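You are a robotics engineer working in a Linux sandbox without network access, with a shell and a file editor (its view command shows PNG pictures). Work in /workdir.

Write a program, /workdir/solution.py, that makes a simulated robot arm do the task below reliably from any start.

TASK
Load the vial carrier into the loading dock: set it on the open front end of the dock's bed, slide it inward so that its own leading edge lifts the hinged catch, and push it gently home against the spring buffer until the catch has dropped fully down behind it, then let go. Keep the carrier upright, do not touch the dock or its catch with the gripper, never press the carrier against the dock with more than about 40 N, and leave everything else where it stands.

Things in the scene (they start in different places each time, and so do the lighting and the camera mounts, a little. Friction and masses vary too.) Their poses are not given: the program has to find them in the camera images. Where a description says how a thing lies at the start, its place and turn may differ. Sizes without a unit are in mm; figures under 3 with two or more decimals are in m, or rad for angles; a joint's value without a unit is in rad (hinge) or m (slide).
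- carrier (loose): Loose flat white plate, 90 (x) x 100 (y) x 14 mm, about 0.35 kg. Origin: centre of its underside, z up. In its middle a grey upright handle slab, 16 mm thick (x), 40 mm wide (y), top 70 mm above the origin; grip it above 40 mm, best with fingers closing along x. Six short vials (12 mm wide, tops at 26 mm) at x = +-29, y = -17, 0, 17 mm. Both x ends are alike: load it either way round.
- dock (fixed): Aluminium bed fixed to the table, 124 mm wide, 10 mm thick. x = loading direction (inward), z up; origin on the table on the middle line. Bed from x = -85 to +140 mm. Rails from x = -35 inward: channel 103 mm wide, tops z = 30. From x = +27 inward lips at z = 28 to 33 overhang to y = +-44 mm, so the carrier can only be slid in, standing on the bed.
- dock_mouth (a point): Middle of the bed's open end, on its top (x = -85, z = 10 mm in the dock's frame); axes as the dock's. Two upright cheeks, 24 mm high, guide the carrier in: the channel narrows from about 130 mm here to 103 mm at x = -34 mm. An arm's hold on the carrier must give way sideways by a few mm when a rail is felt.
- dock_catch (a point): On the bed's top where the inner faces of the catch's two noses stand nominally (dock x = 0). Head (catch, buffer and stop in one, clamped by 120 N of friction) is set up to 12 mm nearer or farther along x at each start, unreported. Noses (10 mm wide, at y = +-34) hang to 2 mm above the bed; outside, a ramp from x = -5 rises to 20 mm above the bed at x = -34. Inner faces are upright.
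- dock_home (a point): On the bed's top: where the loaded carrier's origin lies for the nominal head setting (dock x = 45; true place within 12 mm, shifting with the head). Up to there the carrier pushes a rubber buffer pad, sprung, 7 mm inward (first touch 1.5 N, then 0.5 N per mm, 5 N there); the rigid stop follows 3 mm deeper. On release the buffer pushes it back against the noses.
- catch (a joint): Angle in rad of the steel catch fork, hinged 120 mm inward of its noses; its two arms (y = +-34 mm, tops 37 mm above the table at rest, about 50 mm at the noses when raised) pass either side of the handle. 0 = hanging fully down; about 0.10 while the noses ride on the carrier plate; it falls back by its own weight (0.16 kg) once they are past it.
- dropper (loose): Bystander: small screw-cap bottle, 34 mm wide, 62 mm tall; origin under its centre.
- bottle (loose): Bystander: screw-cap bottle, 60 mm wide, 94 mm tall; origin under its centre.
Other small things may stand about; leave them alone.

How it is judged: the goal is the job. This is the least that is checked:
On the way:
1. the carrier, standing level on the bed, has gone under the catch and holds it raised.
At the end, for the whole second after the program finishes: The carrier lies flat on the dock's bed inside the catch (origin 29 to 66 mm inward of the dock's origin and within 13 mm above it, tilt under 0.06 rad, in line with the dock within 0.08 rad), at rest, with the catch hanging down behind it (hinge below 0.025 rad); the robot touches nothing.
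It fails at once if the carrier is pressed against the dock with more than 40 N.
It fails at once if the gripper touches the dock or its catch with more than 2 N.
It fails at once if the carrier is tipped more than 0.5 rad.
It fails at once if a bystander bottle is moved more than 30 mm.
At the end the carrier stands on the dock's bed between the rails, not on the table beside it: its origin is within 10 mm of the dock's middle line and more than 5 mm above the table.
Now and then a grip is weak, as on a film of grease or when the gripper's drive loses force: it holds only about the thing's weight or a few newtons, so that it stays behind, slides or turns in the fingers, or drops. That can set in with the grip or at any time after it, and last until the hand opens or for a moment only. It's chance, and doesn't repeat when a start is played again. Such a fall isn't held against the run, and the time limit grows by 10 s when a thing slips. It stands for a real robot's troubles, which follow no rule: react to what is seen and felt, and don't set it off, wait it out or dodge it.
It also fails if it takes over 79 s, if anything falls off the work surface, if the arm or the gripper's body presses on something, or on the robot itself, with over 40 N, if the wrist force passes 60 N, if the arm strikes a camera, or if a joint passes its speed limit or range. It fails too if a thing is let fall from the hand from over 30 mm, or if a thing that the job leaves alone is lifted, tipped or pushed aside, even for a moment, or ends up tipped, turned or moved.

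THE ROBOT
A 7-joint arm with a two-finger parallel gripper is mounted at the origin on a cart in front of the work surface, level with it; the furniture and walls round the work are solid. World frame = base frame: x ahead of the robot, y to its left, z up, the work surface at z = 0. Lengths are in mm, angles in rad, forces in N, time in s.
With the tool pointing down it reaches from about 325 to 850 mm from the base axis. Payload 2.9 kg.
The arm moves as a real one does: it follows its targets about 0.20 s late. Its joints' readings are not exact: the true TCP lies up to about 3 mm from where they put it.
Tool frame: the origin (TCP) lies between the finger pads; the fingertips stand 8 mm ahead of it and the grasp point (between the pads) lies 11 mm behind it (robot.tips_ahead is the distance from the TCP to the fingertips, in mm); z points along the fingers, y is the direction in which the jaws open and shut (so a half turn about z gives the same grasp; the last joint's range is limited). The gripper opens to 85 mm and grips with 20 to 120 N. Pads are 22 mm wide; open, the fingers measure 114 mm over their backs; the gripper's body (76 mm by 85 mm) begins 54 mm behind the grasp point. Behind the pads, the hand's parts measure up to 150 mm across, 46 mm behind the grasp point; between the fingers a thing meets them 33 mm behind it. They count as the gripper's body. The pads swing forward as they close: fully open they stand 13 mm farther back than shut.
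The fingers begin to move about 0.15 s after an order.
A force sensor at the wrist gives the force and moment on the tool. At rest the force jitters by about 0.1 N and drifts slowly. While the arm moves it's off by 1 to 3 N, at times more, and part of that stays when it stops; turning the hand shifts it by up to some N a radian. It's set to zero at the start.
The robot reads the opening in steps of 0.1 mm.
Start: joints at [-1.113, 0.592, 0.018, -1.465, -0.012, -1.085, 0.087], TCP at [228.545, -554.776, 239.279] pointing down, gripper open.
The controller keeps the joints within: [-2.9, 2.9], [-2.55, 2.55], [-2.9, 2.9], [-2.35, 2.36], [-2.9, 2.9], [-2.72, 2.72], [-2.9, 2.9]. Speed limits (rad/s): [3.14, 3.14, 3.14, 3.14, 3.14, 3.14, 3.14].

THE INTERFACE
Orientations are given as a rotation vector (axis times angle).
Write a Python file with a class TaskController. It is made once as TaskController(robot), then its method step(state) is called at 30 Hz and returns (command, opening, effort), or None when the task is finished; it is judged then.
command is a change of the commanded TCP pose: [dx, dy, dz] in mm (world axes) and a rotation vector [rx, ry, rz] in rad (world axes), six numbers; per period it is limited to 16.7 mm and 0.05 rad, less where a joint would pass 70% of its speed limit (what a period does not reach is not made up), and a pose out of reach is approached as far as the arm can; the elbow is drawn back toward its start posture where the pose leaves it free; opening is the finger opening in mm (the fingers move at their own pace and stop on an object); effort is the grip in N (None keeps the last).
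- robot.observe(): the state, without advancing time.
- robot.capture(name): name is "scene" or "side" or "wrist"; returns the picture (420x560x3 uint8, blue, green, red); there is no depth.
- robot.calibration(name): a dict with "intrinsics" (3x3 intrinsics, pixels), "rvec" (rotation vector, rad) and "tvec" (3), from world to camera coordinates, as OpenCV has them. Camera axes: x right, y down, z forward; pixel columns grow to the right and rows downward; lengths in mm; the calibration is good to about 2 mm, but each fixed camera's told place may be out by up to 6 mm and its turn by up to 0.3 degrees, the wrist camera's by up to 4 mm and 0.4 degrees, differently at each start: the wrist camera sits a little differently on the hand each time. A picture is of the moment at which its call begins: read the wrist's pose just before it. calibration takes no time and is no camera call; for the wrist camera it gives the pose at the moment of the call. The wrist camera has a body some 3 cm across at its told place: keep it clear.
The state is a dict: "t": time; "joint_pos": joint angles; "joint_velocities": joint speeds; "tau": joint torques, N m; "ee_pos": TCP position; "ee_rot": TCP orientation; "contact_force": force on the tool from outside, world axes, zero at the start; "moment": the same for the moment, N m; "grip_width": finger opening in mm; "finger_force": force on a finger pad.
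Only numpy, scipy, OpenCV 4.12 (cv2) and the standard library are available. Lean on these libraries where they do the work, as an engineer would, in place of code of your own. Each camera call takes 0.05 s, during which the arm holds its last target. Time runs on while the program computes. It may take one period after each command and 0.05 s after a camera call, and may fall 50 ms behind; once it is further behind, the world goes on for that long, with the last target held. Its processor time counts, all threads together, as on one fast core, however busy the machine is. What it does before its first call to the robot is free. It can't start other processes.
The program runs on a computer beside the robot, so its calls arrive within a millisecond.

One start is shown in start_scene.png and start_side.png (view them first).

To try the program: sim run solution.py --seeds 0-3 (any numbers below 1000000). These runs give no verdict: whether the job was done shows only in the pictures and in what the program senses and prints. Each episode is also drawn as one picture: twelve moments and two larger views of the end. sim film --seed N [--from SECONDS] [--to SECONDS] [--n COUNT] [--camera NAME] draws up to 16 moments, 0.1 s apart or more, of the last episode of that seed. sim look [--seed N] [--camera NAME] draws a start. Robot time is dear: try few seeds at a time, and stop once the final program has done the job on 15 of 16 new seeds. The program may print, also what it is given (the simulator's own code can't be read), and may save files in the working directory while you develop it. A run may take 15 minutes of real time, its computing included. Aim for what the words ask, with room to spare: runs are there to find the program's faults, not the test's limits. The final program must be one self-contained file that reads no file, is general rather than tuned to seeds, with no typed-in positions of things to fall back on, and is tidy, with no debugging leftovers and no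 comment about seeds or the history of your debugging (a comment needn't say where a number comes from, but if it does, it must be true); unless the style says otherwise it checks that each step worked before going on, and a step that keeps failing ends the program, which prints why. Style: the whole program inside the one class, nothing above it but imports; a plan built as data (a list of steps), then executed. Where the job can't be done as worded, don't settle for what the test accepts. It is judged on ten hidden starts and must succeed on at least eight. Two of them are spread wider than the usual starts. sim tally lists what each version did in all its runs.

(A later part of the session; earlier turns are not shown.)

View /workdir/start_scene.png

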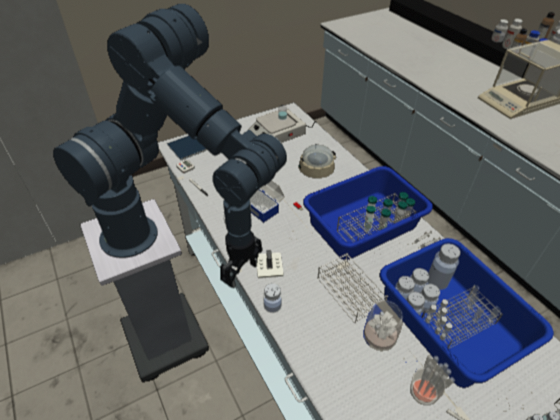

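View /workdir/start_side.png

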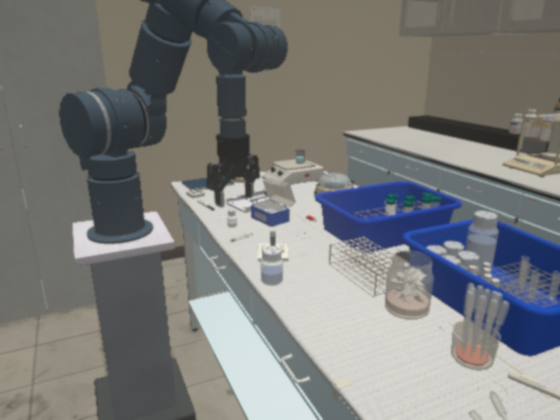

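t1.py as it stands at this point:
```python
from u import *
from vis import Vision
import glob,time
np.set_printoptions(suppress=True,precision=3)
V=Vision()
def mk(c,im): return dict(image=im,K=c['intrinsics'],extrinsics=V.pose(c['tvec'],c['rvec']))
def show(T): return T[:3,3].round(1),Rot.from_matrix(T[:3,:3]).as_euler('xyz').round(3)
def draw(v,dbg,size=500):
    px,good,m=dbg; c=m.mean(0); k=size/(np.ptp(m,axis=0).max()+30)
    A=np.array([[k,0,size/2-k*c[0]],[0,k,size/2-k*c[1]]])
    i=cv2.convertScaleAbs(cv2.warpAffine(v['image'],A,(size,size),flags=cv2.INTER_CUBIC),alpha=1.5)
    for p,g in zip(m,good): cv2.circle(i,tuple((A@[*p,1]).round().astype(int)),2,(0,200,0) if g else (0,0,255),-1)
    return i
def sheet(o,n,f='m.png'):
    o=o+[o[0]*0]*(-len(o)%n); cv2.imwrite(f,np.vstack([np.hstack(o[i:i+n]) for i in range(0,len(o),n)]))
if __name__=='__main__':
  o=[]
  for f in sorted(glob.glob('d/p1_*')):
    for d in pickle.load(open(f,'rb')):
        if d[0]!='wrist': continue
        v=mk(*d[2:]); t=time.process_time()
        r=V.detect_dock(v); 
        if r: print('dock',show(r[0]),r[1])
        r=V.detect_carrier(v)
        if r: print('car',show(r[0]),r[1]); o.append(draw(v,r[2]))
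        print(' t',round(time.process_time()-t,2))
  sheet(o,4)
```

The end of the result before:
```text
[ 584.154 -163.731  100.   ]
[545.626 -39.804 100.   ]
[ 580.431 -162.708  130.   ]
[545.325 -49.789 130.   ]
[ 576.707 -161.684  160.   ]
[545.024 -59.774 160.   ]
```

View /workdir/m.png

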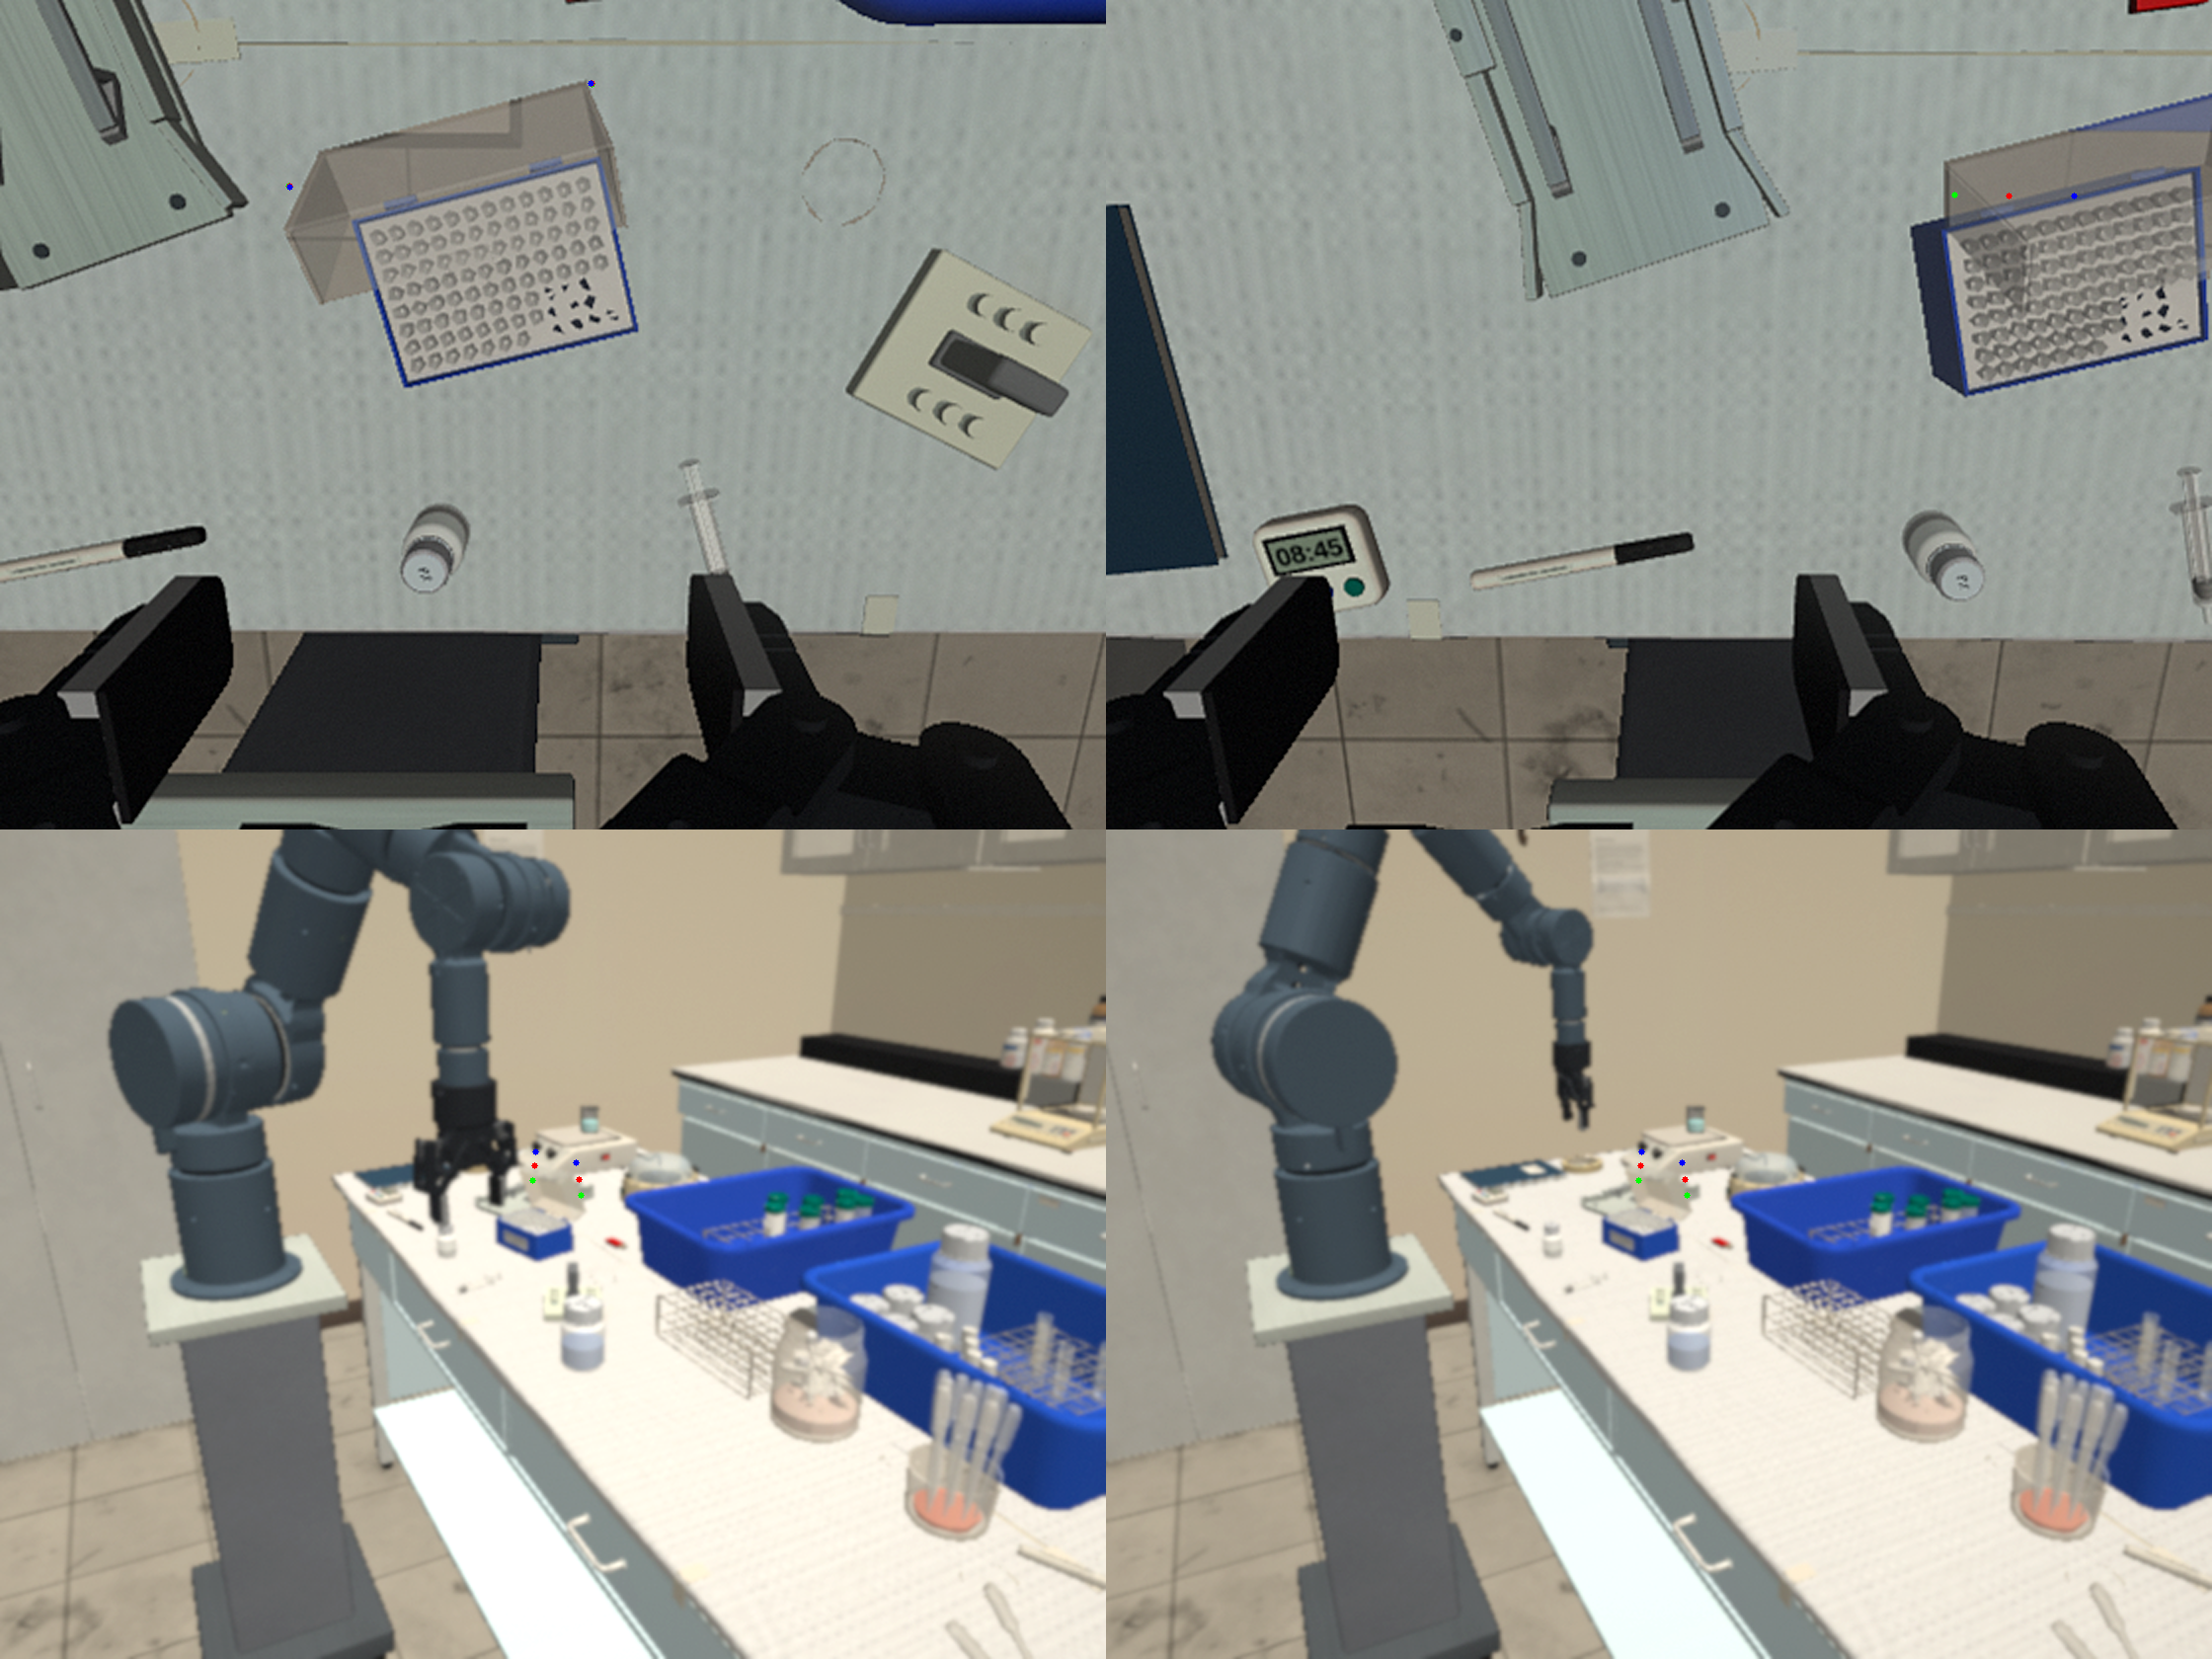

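```bash
cd /workdir; cat > solution.py <<'E'
import itertools

import cv2
import numpy as np
from scipy import ndimage
from scipy.optimize import least_squares
from scipy.spatial.transform import Rotation


class TaskController:
    """Loads the vial carrier into the dock, guided by the wrist camera and the wrist force.

    Poses are 4x4 matrices in mm. Steps and motions are generators that yield one command per
    period. A step checks its own result and raises Failed if it did not work.
    """

    class Failed(Exception):
        """A step did not have the intended result."""

    # Each step: its method, the places of the carrier at which it is not needed, and the step
    # at which the plan resumes (after the hand has been freed) if it fails.
    PLAN = [
        {"do": "survey", "skip": (), "resume": "survey"},
        {"do": "measure_dock", "skip": (), "resume": "survey"},
        {"do": "locate_carrier", "skip": (), "resume": "locate_carrier"},
        {"do": "grasp", "skip": (), "resume": "locate_carrier"},
        {"do": "lift", "skip": ("bed",), "resume": "locate_carrier"},
        {"do": "carry", "skip": ("bed", "mouth"), "resume": "locate_carrier"},
        {"do": "set_down", "skip": ("bed",), "resume": "locate_carrier"},
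        {"do": "slide_in", "skip": (), "resume": "locate_carrier"},
        {"do": "push_home", "skip": (), "resume": "locate_carrier"},
        {"do": "let_go", "skip": (), "resume": "locate_carrier"},
        {"do": "inspect", "skip": (), "resume": "locate_carrier"},
    ]
    TRIES = 3
    PERIOD = 1 / 30

    # Boxes are (x0, x1, y0, y1, z0, z1). The plate's box is its top face inside the chamfer.
    PLATE = (-44, 44, -49, 49, 0, 14)
    FLANGE = (-11, 11, -23, 23, 14, 16)
    HANDLE = (-8, 8, -20, 20, 14, 70)
    # Dock frame: the screw heads, two on the bed and four on the lips, and the rails with lips.
    SCREWS = np.array([[-71, -40.2, 10.2], [-71, 40.2, 10.2], [44.5, -56.6, 33.4],
                       [44.5, 56.6, 33.4], [94.5, -56.6, 33.4], [94.5, 56.6, 33.4]])
    RAILS = ((-35, 140, 52.5, 62, 24, 30), (-35, 140, -62, -52.5, 24, 30),
             (27, 115, 44, 62, 28, 33), (27, 115, -62, -44, 28, 33))
    BED = 10
    # Along the dock for the nominal head setting: the buffer's face, the hinge, the loaded carrier.
    BUFFER, HINGE, HOME = 83, (120, 0, 33), 45
    # Catch frame, origin on the hinge: the two arms.
    ARMS = ((-147, -30, 29, 39, -4, 4), (-147, -30, -39, -29, -4, 4))
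    CATCH_DOWN = 0.02

    # Along the dock: where the carrier comes down clear of the catch, and where it stands alone.
    APPROACH, SEATED = -105, -70
    GRIP_HEIGHT, OPENING, EFFORT = 51, 44, 60
    # TCP heights: for searching, and for crossing the bench's clutter with the carrier in hand.
    SEARCH_HEIGHT, TRAVEL_HEIGHT = 300, 235
    # The search sweeps the reachable work surface: (distance, bearing) from the base axis.
    SWEEP = [(600, b) for b in (-0.75, -0.3, 0.15, 0.6)] + \
            [(720, b) for b in (0.4, 0.0, -0.4, -0.8)] + [(480, b) for b in (-0.7, -0.1, 0.5)]
    # Forces in N: borne by the bed while sliding, largest push, and what counts as a collision.
    SUPPORT, PUSH, KNOCK = 3.5, 13, 15

    def __init__(self, robot):
        self.robot = robot
        self.state = robot.observe()
        self.aim = self.tool()      # commanded tool pose
        self.opening = 85
        self.dock = None
        self.head = 0.0             # shift of the dock's head along the dock
        self.carrier = None
        self.place = "table"        # "table", "mouth" (at the open end, not yet on it) or "bed"
        self.grip = None            # pose of the carrier in the tool frame
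        self.width = None           # finger opening on the handle
        self.pickup = None          # tool pose at which the carrier was gripped
        self.hanging = False        # nothing but the hand bears the carrier
        self.free_force = None      # force reading with the carrier hanging
        self.program = self.execute()

    def step(self, state):
        self.state = state
        command = next(self.program, None)
        return None if command is None else (command, self.opening, self.EFFORT)

    def execute(self):
        names = [step["do"] for step in self.PLAN]
        failures = dict.fromkeys(names, 0)
        yield from self.wait(1.0)
        self.aim = self.tool()
        index = 0
        while index < len(self.PLAN):
            step = self.PLAN[index]
            name = step["do"]
            try:
                if self.place not in step["skip"]:
                    yield from getattr(self, name)()
                index += 1
            except self.Failed as reason:
                print(f"{self.state['t']:.1f} s: {name} failed: {reason}")
                failures[name] += 1
                try:
                    yield from self.free_hand()
                except self.Failed as trouble:
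                    print(f"Stopping: could not free the hand: {trouble}")
                    return
                if failures[name] >= self.TRIES:
                    print(f"Stopping: {name} failed {self.TRIES} times")
                    return
                index = names.index(step["resume"])
        print(f"{self.state['t']:.1f} s: the carrier is loaded and the catch is down")

    def require(self, condition, reason):
        if not condition:
            raise self.Failed(reason)

    # ---------------------------------------------------------------- steps

    def survey(self):
        """Sweep the bench until the carrier and the dock have both been seen."""
        carrier = dock = None
        for view_pose in self.sweep():
            yield from self.move(view_pose)
            view = self.look()
            carrier = self.detect_carrier(view) if carrier is None else carrier
            dock = self.detect_dock(view) if dock is None else dock
            if carrier is not None and dock is not None:
                self.carrier, self.dock = carrier, dock
                return
        raise self.Failed("no carrier in sight" if carrier is None else "no dock in sight")

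    def measure_dock(self):
        """Measure with the hand turned as for loading, so that the camera's errors cancel."""
        yield from self.move(self.dock_view_pose())
        view = self.look()
        dock = self.detect_dock(view)
        self.require(dock is not None, "the dock's screws were not found from close by")
        self.dock = dock
        self.head = self.measure_head(view)

    def locate_carrier(self):
        """Find the carrier, first where it was last known to be, and end above it."""
        yield from self.rise(self.TRAVEL_HEIGHT)
        for view_pose in [self.above(self.carrier)] + self.sweep():
            yield from self.move(view_pose)
            view = self.look()
            found = self.refit_carrier(view, self.carrier)
            found = self.detect_carrier(view, fallen=True) if found is None else found
            if found is not None:
                break
        self.require(found is not None, "no carrier in sight")
        self.require(self.tilt(found) < 0.5, "the carrier has tipped over")
        self.carrier = found
        offset = self.gap(self.aim, self.above(found))
        if np.linalg.norm(offset[:3]) > 20 or np.linalg.norm(offset[3:]) > 0.2:
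            yield from self.move(self.above(found))

    def grasp(self):
        self.opening = self.OPENING
        yield from self.move(self.grasp_pose() @ self.pose((0, 0, -60)), speed=150)
        found = self.refit_carrier(self.look(), self.carrier)
        self.require(found is not None, "the carrier is not under the hand")
        self.carrier = found
        self.place = self.place_of(found)
        yield from self.move(self.grasp_pose(), speed=60, settle=0.7)
        self.free_force = self.force()
        self.opening = 0
        yield from self.wait(0.8)
        self.width = self.state["grip_width"]
        self.require(12 < self.width < 19, f"the fingers closed to {self.width:.1f} mm")
        self.pickup = self.aim
        self.grip = np.linalg.inv(self.grasp_pose()) @ self.levelled(found)
        self.grip = self.measure_grip()

    def lift(self):
        """Lift a little and level the carrier, to try the grip where a fall does no harm."""
        self.hanging = True
        start = self.aim @ self.grip
        level = self.pose(start[:3, 3] + (0, 0, 18), (0, 0, self.yaw(start)))
        yield from self.move(self.tool_for(level), speed=40, settle=0.5)
        self.require(not self.update_grip(), "the carrier slipped in the fingers")

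    def carry(self):
        yield from self.rise(self.TRAVEL_HEIGHT)
        self.require(not self.update_grip(), "the carrier slipped in the fingers")
        over_mouth = self.loading_pose(self.APPROACH, 0)
        over_mouth[2, 3] = self.TRAVEL_HEIGHT
        yield from self.move(over_mouth, settle=0.25)

    def set_down(self):
        """Lower in stages, checking the grip, then land on the bed while already moving inward.

        Landing on the move keeps the friction of a reversing joint from pressing on the bed.
        """
        slipped = self.update_grip()
        for height, speed in ((32, 150), (6, 30)):
            yield from self.move(self.loading_pose(self.APPROACH, height), speed, settle=0.55)
            slipped |= self.update_grip()
        yield from self.move(self.loading_pose(self.APPROACH, 3), speed=10)
        self.free_force = self.force()
        pushed = yield from self.slide(self.SEATED, speed=12)
        self.require(not pushed, "the carrier is blocked at the dock's mouth")
        self.require(not self.hanging, "the bed was not felt")
        self.place = "bed"
        self.require(not slipped, "the carrier slipped on the way and needs a fresh grip")

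    def slide_in(self):
        """Slide under the catch, to just short of the buffer."""
        if self.in_dock(self.tool() @ self.grip)[0] < self.HOME + self.head - 14:
            pushed = yield from self.slide(self.HOME + self.head - 14, speed=22)
            self.require(not pushed, "the carrier jammed in the channel")

    def push_home(self):
        """Push into the buffer, a little deeper each time, until the catch is seen to be down."""
        for extra in (1.5, 3, 5):
            pushed = yield from self.slide(self.HOME + self.head + extra, speed=5)
            yield from self.slide(None, duration=0.6)
            angle = self.measure_catch(self.look(), self.dock)
            if angle < self.CATCH_DOWN:
                return
            if pushed:
                break
        raise self.Failed(f"the catch stands at {angle:.3f} rad")

    def let_go(self):
        yield from self.release()
        self.require(self.state["grip_width"] > self.OPENING - 5, "the fingers did not open")

    def inspect(self):
        """With the hand clear, check that the carrier lies home behind the closed catch."""
        yield from self.move(self.dock_view_pose(), speed=150)
        view = self.look()
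        found = self.refit_carrier(view, self.carrier)
        self.require(found is not None, "the carrier is not seen in the dock")
        self.carrier = found
        short = self.HOME + self.head - self.in_dock(found)[0]
        self.require(self.place_of(found) == "bed" and abs(short) < 4,
                     f"the carrier does not lie home ({short:.1f} mm short)")
        angle = self.measure_catch(view, self.dock)
        self.require(angle < self.CATCH_DOWN, f"the catch stands at {angle:.3f} rad")

    def free_hand(self):
        """After a failure: put a carrier that still hangs in the hand back down, and let go."""
        if self.hanging and self.holding():
            try:
                yield from self.put_back()
            except self.Failed:
                if self.holding():
                    raise
        if self.opening == 0:
            yield from self.release()

    def put_back(self):
        """Return to where the carrier was gripped and feel for what it stood on."""
        if np.linalg.norm(self.gap(self.aim, self.pickup)[:2]) > 60:
            yield from self.rise(self.TRAVEL_HEIGHT)
            yield from self.move(self.pose((0, 0, self.TRAVEL_HEIGHT - self.pickup[2, 3])) @ self.pickup)
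        height = np.clip(self.aim[2, 3] - self.pickup[2, 3], 0, 35)
        yield from self.move(self.pose((0, 0, height)) @ self.pickup, speed=150, settle=0.6)
        free = self.force()
        while self.tool()[2, 3] > self.pickup[2, 3] - 3 and self.aim[2, 3] > self.pickup[2, 3] - 8:
            if (self.force() - free)[2] > 2.5:
                break
            yield self.advance(self.pose((0, 0, -10 * self.PERIOD)) @ self.aim)
        yield self.advance(self.pose((0, 0, self.tool()[2, 3] - self.aim[2, 3])) @ self.aim)

    def release(self):
        """Open the fingers and withdraw them along the handle."""
        if self.grip is not None:
            self.carrier = self.levelled(self.tool() @ self.grip)
        self.opening, self.grip, self.hanging = self.OPENING, None, False
        yield from self.wait(0.6)
        yield from self.move(self.aim @ self.pose((0, 0, -50)), speed=100, settle=0.1)

    # ---------------------------------------------------------------- poses of the task

    def sweep(self):
        return [self.downward((r * np.cos(b), r * np.sin(b), self.SEARCH_HEIGHT), b)
                for r, b in self.SWEEP]

    def dock_view_pose(self):
        x, y, _ = self.apply(self.dock, (10, 15, 0))
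        return self.downward((x, y, 180), self.yaw(self.dock) - np.pi / 2)

    def facing(self, carrier):
        """Of the carrier's two equivalent poses, the one that needs less turning to be loaded."""
        if self.place_of(carrier) == "table":
            bearing = np.arctan2(carrier[1, 3], carrier[0, 3])
            wanted = bearing + 1.0
        else:
            wanted = self.yaw(self.dock)
        if np.cos(self.yaw(carrier) - wanted) < 0:
            return carrier @ self.pose(rotvec=(0, 0, np.pi))
        return carrier

    def above(self, carrier):
        return self.downward((*carrier[:2, 3], self.TRAVEL_HEIGHT), self.yaw(carrier) - np.pi / 2)

    def grasp_pose(self):
        """The dock's measured height, truly zero, is the camera's error in height."""
        carrier = self.pose((0, 0, -self.dock[2, 3])) @ self.levelled(self.carrier)
        return carrier @ self.downward((0, 0, self.GRIP_HEIGHT), -np.pi / 2)

    def tool_for(self, carrier):
        return carrier @ np.linalg.inv(self.grip)

    def loading_pose(self, x, height):
        return self.tool_for(self.dock @ self.pose((x, 0, self.BED + height)))

    def in_dock(self, carrier):
        return (np.linalg.inv(self.dock) @ carrier)[:3, 3]

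    def place_of(self, carrier):
        x, y, z = self.in_dock(carrier)
        in_line = abs(np.sin(self.yaw(carrier) - self.yaw(self.dock))) < 0.1
        if -83 < x < 70 and abs(y) < 8 and abs(z - self.BED) < 4 and in_line and self.tilt(carrier) < 0.06:
            return "bed"
        return "mouth" if np.hypot(x - self.APPROACH, y) < 35 and z < 20 else "table"

    # ---------------------------------------------------------------- motion

    def tool(self):
        return self.pose(self.state["ee_pos"], self.state["ee_rot"])

    def force(self):
        return np.array(self.state["contact_force"])

    def holding(self):
        return self.grip is not None and self.state["grip_width"] > 8

    def advance(self, aim):
        command, self.aim = self.gap(self.aim, aim), aim
        return command

    def wait(self, duration):
        for _ in range(round(duration / self.PERIOD)):
            yield np.zeros(6)

    def rise(self, height):
        if self.aim[2, 3] < height - 1:
            yield from self.move(self.pose((0, 0, height - self.aim[2, 3])) @ self.aim,
                                 speed=200, settle=0.2)

    def move(self, goal, speed=250, settle=0.4):
        """Straight move with a smooth start and stop; retreats and fails if it meets something."""
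        start, gap, free = self.aim, self.gap(self.aim, goal), self.force()
        duration = max(np.linalg.norm(gap[:3]) / speed, np.linalg.norm(gap[3:]) / 0.75, 0.3)
        path, dropped = [start], False
        for t in np.arange(self.PERIOD, duration + settle + self.PERIOD, self.PERIOD):
            u = min(t / duration, 1)
            part = gap * u * u * (3 - 2 * u)
            aim = self.pose(rotvec=part[3:]) @ start
            aim[:3, 3] = start[:3, 3] + part[:3]
            path.append(aim)
            yield self.advance(aim)
            knocked = np.linalg.norm(self.force() - free) > self.KNOCK + np.linalg.norm(free)
            dropped = self.grip is not None and not self.holding()
            if knocked:
                for aim in path[:-16:-1][::3]:
                    yield self.advance(aim)
            if knocked or dropped:
                yield from self.wait(0.4)
                raise self.Failed("the carrier fell from the hand" if dropped else "the hand met something")
        if settle >= 0.4 and np.linalg.norm(self.gap(self.tool(), goal)[:3]) > 15:
            self.aim = self.tool()
            raise self.Failed("the arm did not reach its goal")

    def slide(self, end, speed=0.0, duration=12.0):
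        """Move the carrier along the dock to `end` (None: stay), resting lightly on the bed.

        The hand gives way upward and sideways by proportional-integral force control.
        Returns whether the largest allowed push stopped it short.
        """
        axes = self.dock[:3, :3]
        load = axes.T @ (self.force() - self.free_force)
        last = None
        for _ in range(round(duration / self.PERIOD)):
            load += 0.6 * (axes.T @ (self.force() - self.free_force) - load)
            _, y, z = self.in_dock(self.tool() @ self.grip)
            ahead = self.in_dock(self.aim @ self.grip)
            self.require(abs(self.state["grip_width"] - self.width) < 2.5, "the grip gave way")
            excess = load - np.clip(load, (-self.PUSH, -2, self.SUPPORT), (self.PUSH, 2, self.SUPPORT))
            velocity = 0.22 * excess + (0, -0.3 * y, 0)
            shift = np.zeros(3) if last is None else 0.04 * (excess - last)
            last = excess
            if self.hanging and load[2] > 2:
                self.hanging = False
                shift[2] += np.clip(z - ahead[2], 0, 1)
            elif self.hanging:
                velocity[2] = -3
            if z < self.BED - 4:
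                velocity[2] = max(velocity[2], 0)
            blocked = end is not None and (excess[0] < 0 or np.linalg.norm(load) > 2 * self.KNOCK)
            if blocked:
                shift[0] -= 0.25 * speed
            elif end is not None:
                velocity[0] += speed
            yield self.advance(self.pose(axes @ (shift + velocity * self.PERIOD)) @ self.aim)
            if blocked or (end is not None and ahead[0] + speed * self.PERIOD >= end):
                return blocked
        self.require(end is None, "the carrier does not advance")
        return False

    # ---------------------------------------------------------------- seeing

    def look(self):
        self.state = self.robot.observe()
        camera = self.robot.calibration("wrist")
        image = self.robot.capture("wrist")
        return {"image": image, "colour": image.astype(np.float32) / np.median(image),
                "K": np.array(camera["intrinsics"]), "tool": self.tool(),
                "extrinsics": self.pose(camera["tvec"], camera["rvec"])}

    def detect_dock(self, view):
        """Pose of the dock from at least four of its six screw heads, or None."""
        _, _, stats, centres = self.dark_blobs(view, 31, 0.65)
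        w, h, area = stats[:, 2:].T
        dots = centres[(area > 10) & (area < 250) & (area > 0.55 * w * h)
                       & (np.maximum(w, h) < 1.5 * np.minimum(w, h))]
        if len(dots) < 4:
            return None
        places = np.array([self.unproject(view, dots, z) for z in self.SCREWS[:, 2]])
        best, best_rank = None, (0, 0)
        for right, left in itertools.permutations(places[0], 2):
            across = left - right
            if abs(np.linalg.norm(across) - 2 * self.SCREWS[1, 1]) > 4:
                continue
            guess = self.pose(rotvec=(0, 0, np.arctan2(-across[0], across[1])))
            guess[:3, 3] = (left + right) / 2 - self.apply(guess, self.SCREWS[:2].mean(0))
            gaps = np.linalg.norm(self.apply(guess, self.SCREWS)[:, None] - places, axis=2)
            seen = gaps.min(1) < 8
            if seen.sum() < 4:
                continue
            pixels = dots[gaps.argmin(1)[seen]]
            fit = least_squares(lambda q: np.ravel(self.project(
                view, guess @ self.pose(q[:3], (0, 0, q[3])), self.SCREWS[seen]) - pixels), np.zeros(4))
            error = np.abs(fit.fun).max()
            if error < 1.5 and (seen.sum(), -error) > best_rank:
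                best, best_rank = guess @ self.pose(fit.x[:3], (0, 0, fit.x[3])), (seen.sum(), -error)
        return best

    def measure_head(self, view):
        """Shift of the head, from where the middle of the bed gives way to the black buffer."""
        xs = np.arange(self.BUFFER - 20, self.BUFFER + 20, 0.2)
        grid = np.stack(np.meshgrid(xs, np.arange(-8, 9), self.BED + 3), -1)[:, :, 0]
        profile = self.sample(view["colour"], self.project(view, self.dock, grid)).mean((0, 2))
        dark = profile < 0.5 * profile[:15].mean()
        self.require(dark.any(), "the buffer was not found")
        return xs[dark.argmax()] - self.BUFFER

    def measure_catch(self, view, dock):
        """Angle of the catch, from the long edges of its arms."""
        hinge = dock @ self.pose(np.add(self.HINGE, (self.head, 0, 0)))
        spread = (0.1, 1.5, 1, 0.005, 0.1, 0.003)
        fits = [self.fit_outline(view, hinge @ self.pose(rotvec=(0, angle, 0)), spread,
                                 self.catch_outline, (4, 3, 2)) for angle in (0, 0.05, 0.1)]
        catch, score = max(fits, key=lambda fit: fit[1])
        self.require(score > 0.5, "the catch is not seen clearly")
        return Rotation.from_matrix(hinge[:3, :3].T @ catch[:3, :3]).as_rotvec()[1]

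    def detect_carrier(self, view, fallen=False):
        """Pose of the carrier, found by the dark outline of its handle, or None."""
        count, labels, stats, centres = self.dark_blobs(view, 101, 0.7)
        for i in range(1, count):
            middle = self.unproject(view, centres[i], 35)[0]
            scale = view["K"][0, 0] / self.apply(view["extrinsics"], middle)[2]
            if not 600 < stats[i, 4] / scale ** 2 < 4000:
                continue
            for z in (0, 25, 55) if fallen else (0,):
                guess, overlap = self.match_handle(view, labels == i, centres[i], z)
                found = self.refit_carrier(view, guess, fallen) if overlap > 0.55 else None
                if found is not None:
                    return found
        return None

    def match_handle(self, view, blob, centre, z):
        """The upright carrier at height z whose handle best covers a blob, and the overlap."""
        middle = self.unproject(view, centre, z + 35)[0]
        best = None, 0.0
        for yaw in np.arange(0, np.pi, np.pi / 30):
            guess = self.pose((*middle[:2], z), (0, 0, yaw))
            for _ in range(2):
                mask = np.zeros(blob.shape, np.uint8)
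                for box in (self.FLANGE, self.HANDLE):
                    cv2.fillConvexPoly(mask, self.hull(view, guess, box).round().astype(np.int32), 1)
                m = cv2.moments(mask, True)
                if m["m00"]:
                    drawn = m["m10"] / m["m00"], m["m01"] / m["m00"]
                    guess[:3, 3] += middle - self.unproject(view, drawn, z + 35)[0]
            overlap = np.count_nonzero(mask & blob) / np.count_nonzero(mask | blob)
            if overlap > best[1]:
                best = guess, overlap
        return best

    def refit_carrier(self, view, guess, fallen=False):
        """Pose of the carrier near a guess, or None. A fallen one may lean on something."""
        leans = [(0, 0)]
        if fallen:
            leans += [(a * np.cos(b), a * np.sin(b)) for a in (0.15, 0.3) for b in np.arange(6) * np.pi / 3]
        pivot = self.pose((0, 0, 35))
        best, best_score = None, 0.7
        for lean in leans:
            start = guess @ pivot @ self.pose(rotvec=(*lean, 0)) @ np.linalg.inv(pivot)
            found, score = self.fit_outline(view, start, (10, 10, 8, 0.05, 0.05, 0.2),
                                            self.carrier_outline, (12, 7, 4, 2))
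            if score > best_score:
                best, best_score = found, score
            if score > 0.85:
                break
        return best if best is None or self.dock is None else self.facing(best)

    def measure_grip(self):
        """Pose of the carrier in the hand; between the pads it can slide down and swing."""
        view = self.look()
        pads = self.pose((0, 0, self.GRIP_HEIGHT + 5))
        for drop, swing in itertools.product((0, 10, 20), (0, -0.15, 0.15, -0.3, 0.3)):
            start = (view["tool"] @ self.grip @ pads @ self.pose((0, 0, -drop), (swing, 0, 0))
                     @ np.linalg.inv(pads))
            found, score = self.fit_outline(view, start, (4, 8, 8, 0.1, 0.02, 0.02),
                                            self.held_outline, (14, 7, 4, 2))
            if score > 0.75:
                flip = self.pose(rotvec=(np.pi, 0, 0))
                return flip @ self.levelled(flip @ np.linalg.inv(view["tool"]) @ found)
        raise self.Failed("the carrier is not seen in the hand")

    def update_grip(self):
        """Measure the grip anew; returns whether the carrier has moved in the fingers."""
        before, self.grip = self.grip, self.measure_grip()
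        change = self.gap(before, self.grip)
        return bool(np.linalg.norm(change[:3]) > 3 or np.linalg.norm(change[3:]) > 0.05)

    def carrier_outline(self, view, T, boxes=(PLATE, FLANGE, HANDLE)):
        covers = [self.hull(view, T, self.HANDLE)]
        handle = covers[:]
        if self.dock is not None and self.in_dock(T)[2] < self.BED + 10:
            hinge = self.dock @ self.pose(np.add(self.HINGE, (self.head, 0, 0)))
            covers += [self.hull(view, self.dock, box) for box in self.RAILS]
            covers += [self.hull(view, hinge @ self.pose(rotvec=(0, angle, 0)), box)
                       for box in self.ARMS for angle in (0, 0.1)]
        hidden_by = {self.PLATE: covers, self.FLANGE: handle, self.HANDLE: []}
        return np.vstack([self.top_edges(view, T, box, (0, 1), box != self.PLATE, hidden_by[box])
                          for box in boxes])

    def held_outline(self, view, T):
        """The plate's edges on the camera's side of the fingers."""
        edges = self.carrier_outline(view, T, (self.PLATE,))
        return edges[edges[:, 1] < 20]

    def catch_outline(self, view, T):
        covers = []
        if self.grip is None:
            covers.append(self.hull(view, self.carrier, self.HANDLE))
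        return np.vstack([self.top_edges(view, T, box, (1,), False, covers) for box in self.ARMS])

    def top_edges(self, view, T, box, axes, dark, covers):
        """Visible points on the top edges of a box, one row each.

        A row holds the point, the outward direction, the direction of the edge, and whether
        the picture gets brighter (1), darker (-1) or either (0) going outward.
        """
        eye = np.linalg.inv(view["extrinsics"] @ T)[:3, 3]
        rows = []
        for axis, side in itertools.product(axes, (0, 1)):
            out, along = np.eye(3)[axis] * (2 * side - 1), np.eye(3)[1 - axis]
            base = np.eye(3)[axis] * box[2 * axis + side] + (0, 0, box[5])
            wall_seen = (eye - base) @ out > 0.03 * eye[2]
            if wall_seen and box == self.HANDLE:
                continue
            sign = 1 if dark else -1 if wall_seen else 0
            low, high = box[2 - 2 * axis] + 3, box[3 - 2 * axis] - 3
            points = base + np.linspace(low, high, int((high - low) / 3))[:, None] * along
            rows += [np.r_[point, out, along, sign]
                     for point, pixel in zip(points, self.project(view, T, points))
                     if all(cv2.pointPolygonTest(hull, tuple(pixel), True) < -1.5 for hull in covers)]
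        return np.reshape(rows, (-1, 10))

    def fit_outline(self, view, start, spread, outline, reaches):
        """Fit a model's edges to the picture; returns its pose and the share of edges matched."""
        spread, q = np.array(spread, float), np.zeros(6)

        def miss(q):
            drawn = self.project(view, start @ self.pose(q[:3], q[3:]), edges[:, :3])
            return np.sum((drawn - pixels) * normals, 1)

        for reach in reaches:
            T = start @ self.pose(q[:3], q[3:])
            edges = outline(view, T)
            if len(edges) < 20:
                return start, 0.0
            pixels, normals, found, hidden = self.match_edges(view, T, edges, reach)
            q = least_squares(lambda q: np.r_[miss(q)[found], q / spread], q, loss="cauchy",
                              f_scale=reach / 4, x_scale=spread, max_nfev=8).x
        matched = np.count_nonzero(found & (np.abs(miss(q)) < 1))
        return start @ self.pose(q[:3], q[3:]), matched / max(np.count_nonzero(~hidden), 0.6 * len(edges))

    def match_edges(self, view, T, edges, reach):
        """For each edge point, the best step of colour within `reach` pixels across the edge."""
        points, outs, alongs, signs = edges[:, :3], edges[:, 3:6], edges[:, 6:9], edges[:, 9:]
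        pixels = self.project(view, T, points)
        tangents = self.project(view, T, points + alongs) - pixels
        tangents /= np.linalg.norm(tangents, axis=1, keepdims=True)
        normals = tangents @ [[0, 1], [-1, 0]]
        normals *= np.sign(np.sum(normals * (self.project(view, T, points + outs) - pixels), 1))[:, None]
        offsets = np.arange(-reach - 2, reach + 2.1, 0.5)
        lines = pixels[:, None] + offsets[:, None] * normals[:, None]
        profile = np.mean([self.sample(view["colour"], lines + k * tangents[:, None])
                           for k in range(-2, 3)], 0)
        slope = ndimage.gaussian_filter1d(profile, 1.5, axis=1, order=1)[:, 4:-4]
        offsets = offsets[4:-4]
        bright = slope.mean(2)
        strength = np.linalg.norm(slope, axis=2) + 2 * np.linalg.norm(slope - bright[..., None], axis=2)
        strength *= signs * bright >= 0
        best = np.argmax(np.sqrt(strength) * np.exp(-0.5 * (offsets / reach) ** 2), 1)
        peak = strength[np.arange(len(best)), best]
        near = np.abs(np.arange(len(offsets)) - best[:, None]) <= 3
        weight = near * np.maximum(strength - 0.5 * peak[:, None], 0) + 1e-9
        shift = weight @ offsets / weight.sum(1)
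        inside = np.all((pixels > 3) & (pixels < np.array(view["image"].shape[1::-1]) - 4), 1)
        behind_fingers = (profile.mean(2).min(1) < 0.1) & (signs[:, 0] < 1)
        found = inside & ~behind_fingers & (peak > 0.015)
        return pixels + shift[:, None] * normals, normals, found, behind_fingers

    @staticmethod
    def dark_blobs(view, window, ratio):
        grey = cv2.cvtColor(view["image"], cv2.COLOR_BGR2GRAY)
        dark = grey < ratio * cv2.medianBlur(grey, window)
        return cv2.connectedComponentsWithStats(dark.astype(np.uint8))

    @staticmethod
    def sample(image, pixels):
        maps = pixels.astype(np.float32)
        return cv2.remap(image, maps[..., 0], maps[..., 1], cv2.INTER_LINEAR,
                         borderMode=cv2.BORDER_REPLICATE)

    # ---------------------------------------------------------------- geometry

    def hull(self, view, T, box):
        corners = list(itertools.product(box[:2], box[2:4], box[4:]))
        return cv2.convexHull(self.project(view, T, corners).astype(np.float32))

    def project(self, view, T, points):
        rays = self.apply(view["extrinsics"] @ T, points) @ view["K"].T
        return rays[..., :2] / rays[..., 2:]

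    @staticmethod
    def unproject(view, pixels, z):
        camera = np.linalg.inv(view["extrinsics"])
        pixels = np.atleast_2d(pixels)
        rays = np.c_[pixels, np.ones(len(pixels))] @ (camera[:3, :3] @ np.linalg.inv(view["K"])).T
        return camera[:3, 3] + rays * (z - camera[2, 3]) / rays[:, 2:]

    def downward(self, xyz, yaw):
        return self.pose(xyz, (0, 0, yaw)) @ self.pose(rotvec=(np.pi, 0, 0))

    def levelled(self, T):
        """The pose without its tilt, if that is no more than the error of measurement."""
        return self.pose(T[:3, 3], (0, 0, self.yaw(T))) if self.tilt(T) < 0.03 else T

    @staticmethod
    def pose(xyz=(0, 0, 0), rotvec=(0, 0, 0)):
        T = np.eye(4)
        T[:3, :3] = cv2.Rodrigues(np.array(rotvec, float))[0]
        T[:3, 3] = xyz
        return T

    @staticmethod
    def apply(T, points):
        return np.asarray(points, float) @ T[:3, :3].T + T[:3, 3]

    @staticmethod
    def gap(a, b):
        """The command that takes pose a to pose b."""
        return np.r_[b[:3, 3] - a[:3, 3], Rotation.from_matrix(b[:3, :3] @ a[:3, :3].T).as_rotvec()]

    @staticmethod
    def yaw(T):
        return np.arctan2(T[1, 0], T[0, 0])

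    @staticmethod
    def tilt(T):
        return np.arccos(np.clip(T[2, 2], -1, 1))
E
cat > off.py <<'E'
import numpy as np,cv2,pickle,glob,time
from scipy.spatial.transform import Rotation as Rot
from solution import TaskController
np.set_printoptions(suppress=True,precision=3,linewidth=200)
def show(T): return None if T is None else '%s %s'%(T[:3,3].round(1),Rot.from_matrix(T[:3,:3]).as_euler('xyz').round(3))
class Fake:
    def observe(s): return dict(ee_pos=np.zeros(3),ee_rot=np.zeros(3),t=0)
class Off(TaskController):
    def __init__(s): super().__init__(Fake()); s.fits=[]
    def look(s): return s.v
    def fit_outline(s,view,start,spread,outline,reaches):
        T,sc=super().fit_outline(view,start,spread,outline,reaches); s.fits.append((view,T,sc,outline(view,T))); return T,sc
    def draw(s,k=-1,size=500,txt=''):
        v,T,sc,e=s.fits[k]; m=s.project(v,T,e[:,:3]); px,n,found,hid=s.match_edges(v,T,e,2)
        good=found&(np.linalg.norm(px-m,axis=1)<1)
        c=(m.max(0)+m.min(0))/2; k=size/(np.ptp(m,axis=0).max()+70)
        A=np.array([[k,0,size/2-k*c[0]],[0,k,size/2-k*c[1]]])
        i=cv2.convertScaleAbs(cv2.warpAffine(v['image'],A,(size,size),flags=cv2.INTER_CUBIC),alpha=1.4)
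        for p,g,h in zip(m,good,hid): cv2.circle(i,tuple((A@[*p,1]).round().astype(int)),2,(0,200,0) if g else (255,0,0) if h else (0,0,255),-1)
        cv2.putText(i,'%s %.2f'%(txt,sc),(5,20),0,.6,(0,0,255),2)
        return i
def prep(v):
    v['colour']=v['image'].astype('f4')/np.median(v['image']); return v
def sheet(o,n,f='m.png'):
    o=o+[o[0]*0]*(-len(o)%n); cv2.imwrite(f,np.vstack([np.hstack(o[i:i+n]) for i in range(0,len(o),n)]))
E
cat > t5.py <<'E'
from off import *
Vs,L,D=pickle.load(open(sorted(glob.glob('d/p2_*'))[-1],'rb'))
W={v['tag']:prep(v) for v in Vs}
S=Off();o=[]
S.dock=S.detect_dock(W['dock']);print(show(S.dock));S.head=S.measure_head(W['dock']);print(S.head)
S.carrier=S.detect_carrier(W['above']);print(show(S.carrier));o.append(S.draw())
print('catch',S.measure_catch(W['dock'],S.dock),[f[2] for f in S.fits[-3:]]);o.append(S.draw(-3))
S.carrier=S.refit_carrier(W['near'],S.carrier);print(show(S.carrier));o.append(S.draw())
S.grip=np.linalg.inv(S.grasp_pose())@S.levelled(S.carrier);print(show(S.grip))
for k in('closed','lifted','high','over','hover','touch'):
    S.v=W[k];t=time.process_time();S.grip=S.measure_grip();print(k,show(S.grip),show(np.linalg.inv(S.v['tool'])@S.fits[-1][1]),time.process_time()-t);o.append(S.draw(txt=k))
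print('catch',S.measure_catch(W['over'],S.dock),[f[2] for f in S.fits[-3:]]);o.append(S.draw(-3))
S.grip=None
t=time.process_time();n=len(S.fits);C=S.detect_carrier(W['final'],True);print(show(np.linalg.inv(S.dock)@C),[round(f[2],2) for f in S.fits[n:]],time.process_time()-t);o.append(S.draw())
sheet(o,4)
E
python3 t5.py
```

View /workdir/m.png

```text
[556.8 125.3  -2.6] [ 0.     0.    -0.162]
2.2000000000003155
[ 397.1 -468.4   -2.9] [ 0.012 -0.002  1.015]
catch 0.004401112323608452 [np.float64(1.0), np.float64(0.75), np.float64(0.9932432432432432)]
[ 397.5 -468.    -2.9] [ 0.013 -0.004  1.016]
[ 0.   0.  53.6] [ 3.142  0.    -1.571]
closed [-0.   2.7 51.9] [ 3.142  0.    -1.568] [-0.   2.7 51.9] [-3.133  0.004 -1.568] 0.031431044999999935
lifted [-0.   2.8 52. ] [ 3.142  0.    -1.568] [-0.   2.8 52. ] [-3.134  0.003 -1.568] 0.02635776099999987
high [-0.   2.8 52. ] [-3.142  0.    -1.568] [-0.   2.8 52. ] [-3.133  0.003 -1.568] 0.01950556399999992
over [-0.4  2.3 54. ] [ 3.142  0.    -1.565] [-0.4  2.3 54. ] [-3.141  0.001 -1.565] 0.020903434999999915
hover [-0.3  2.3 54.2] [ 3.142  0.    -1.565] [-0.3  2.3 54.2] [ 3.135 -0.    -1.565] 0.02530073899999996
touch [ 0.   2.3 54.2] [ 3.142  0.    -1.565] [ 0.   2.3 54.2] [ 3.132  0.    -1.565] 0.02476286900000013
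catch -0.010712651295881557 [np.float64(0.668918918918919), np.float64(0.8648648648648649), np.float64(0.40540540540540543)]
[-100.2    0.6    7.2] [ 0.015 -0.159 -0.004] [np.float64(0.71), np.float64(0.99)] 0.358349056
```

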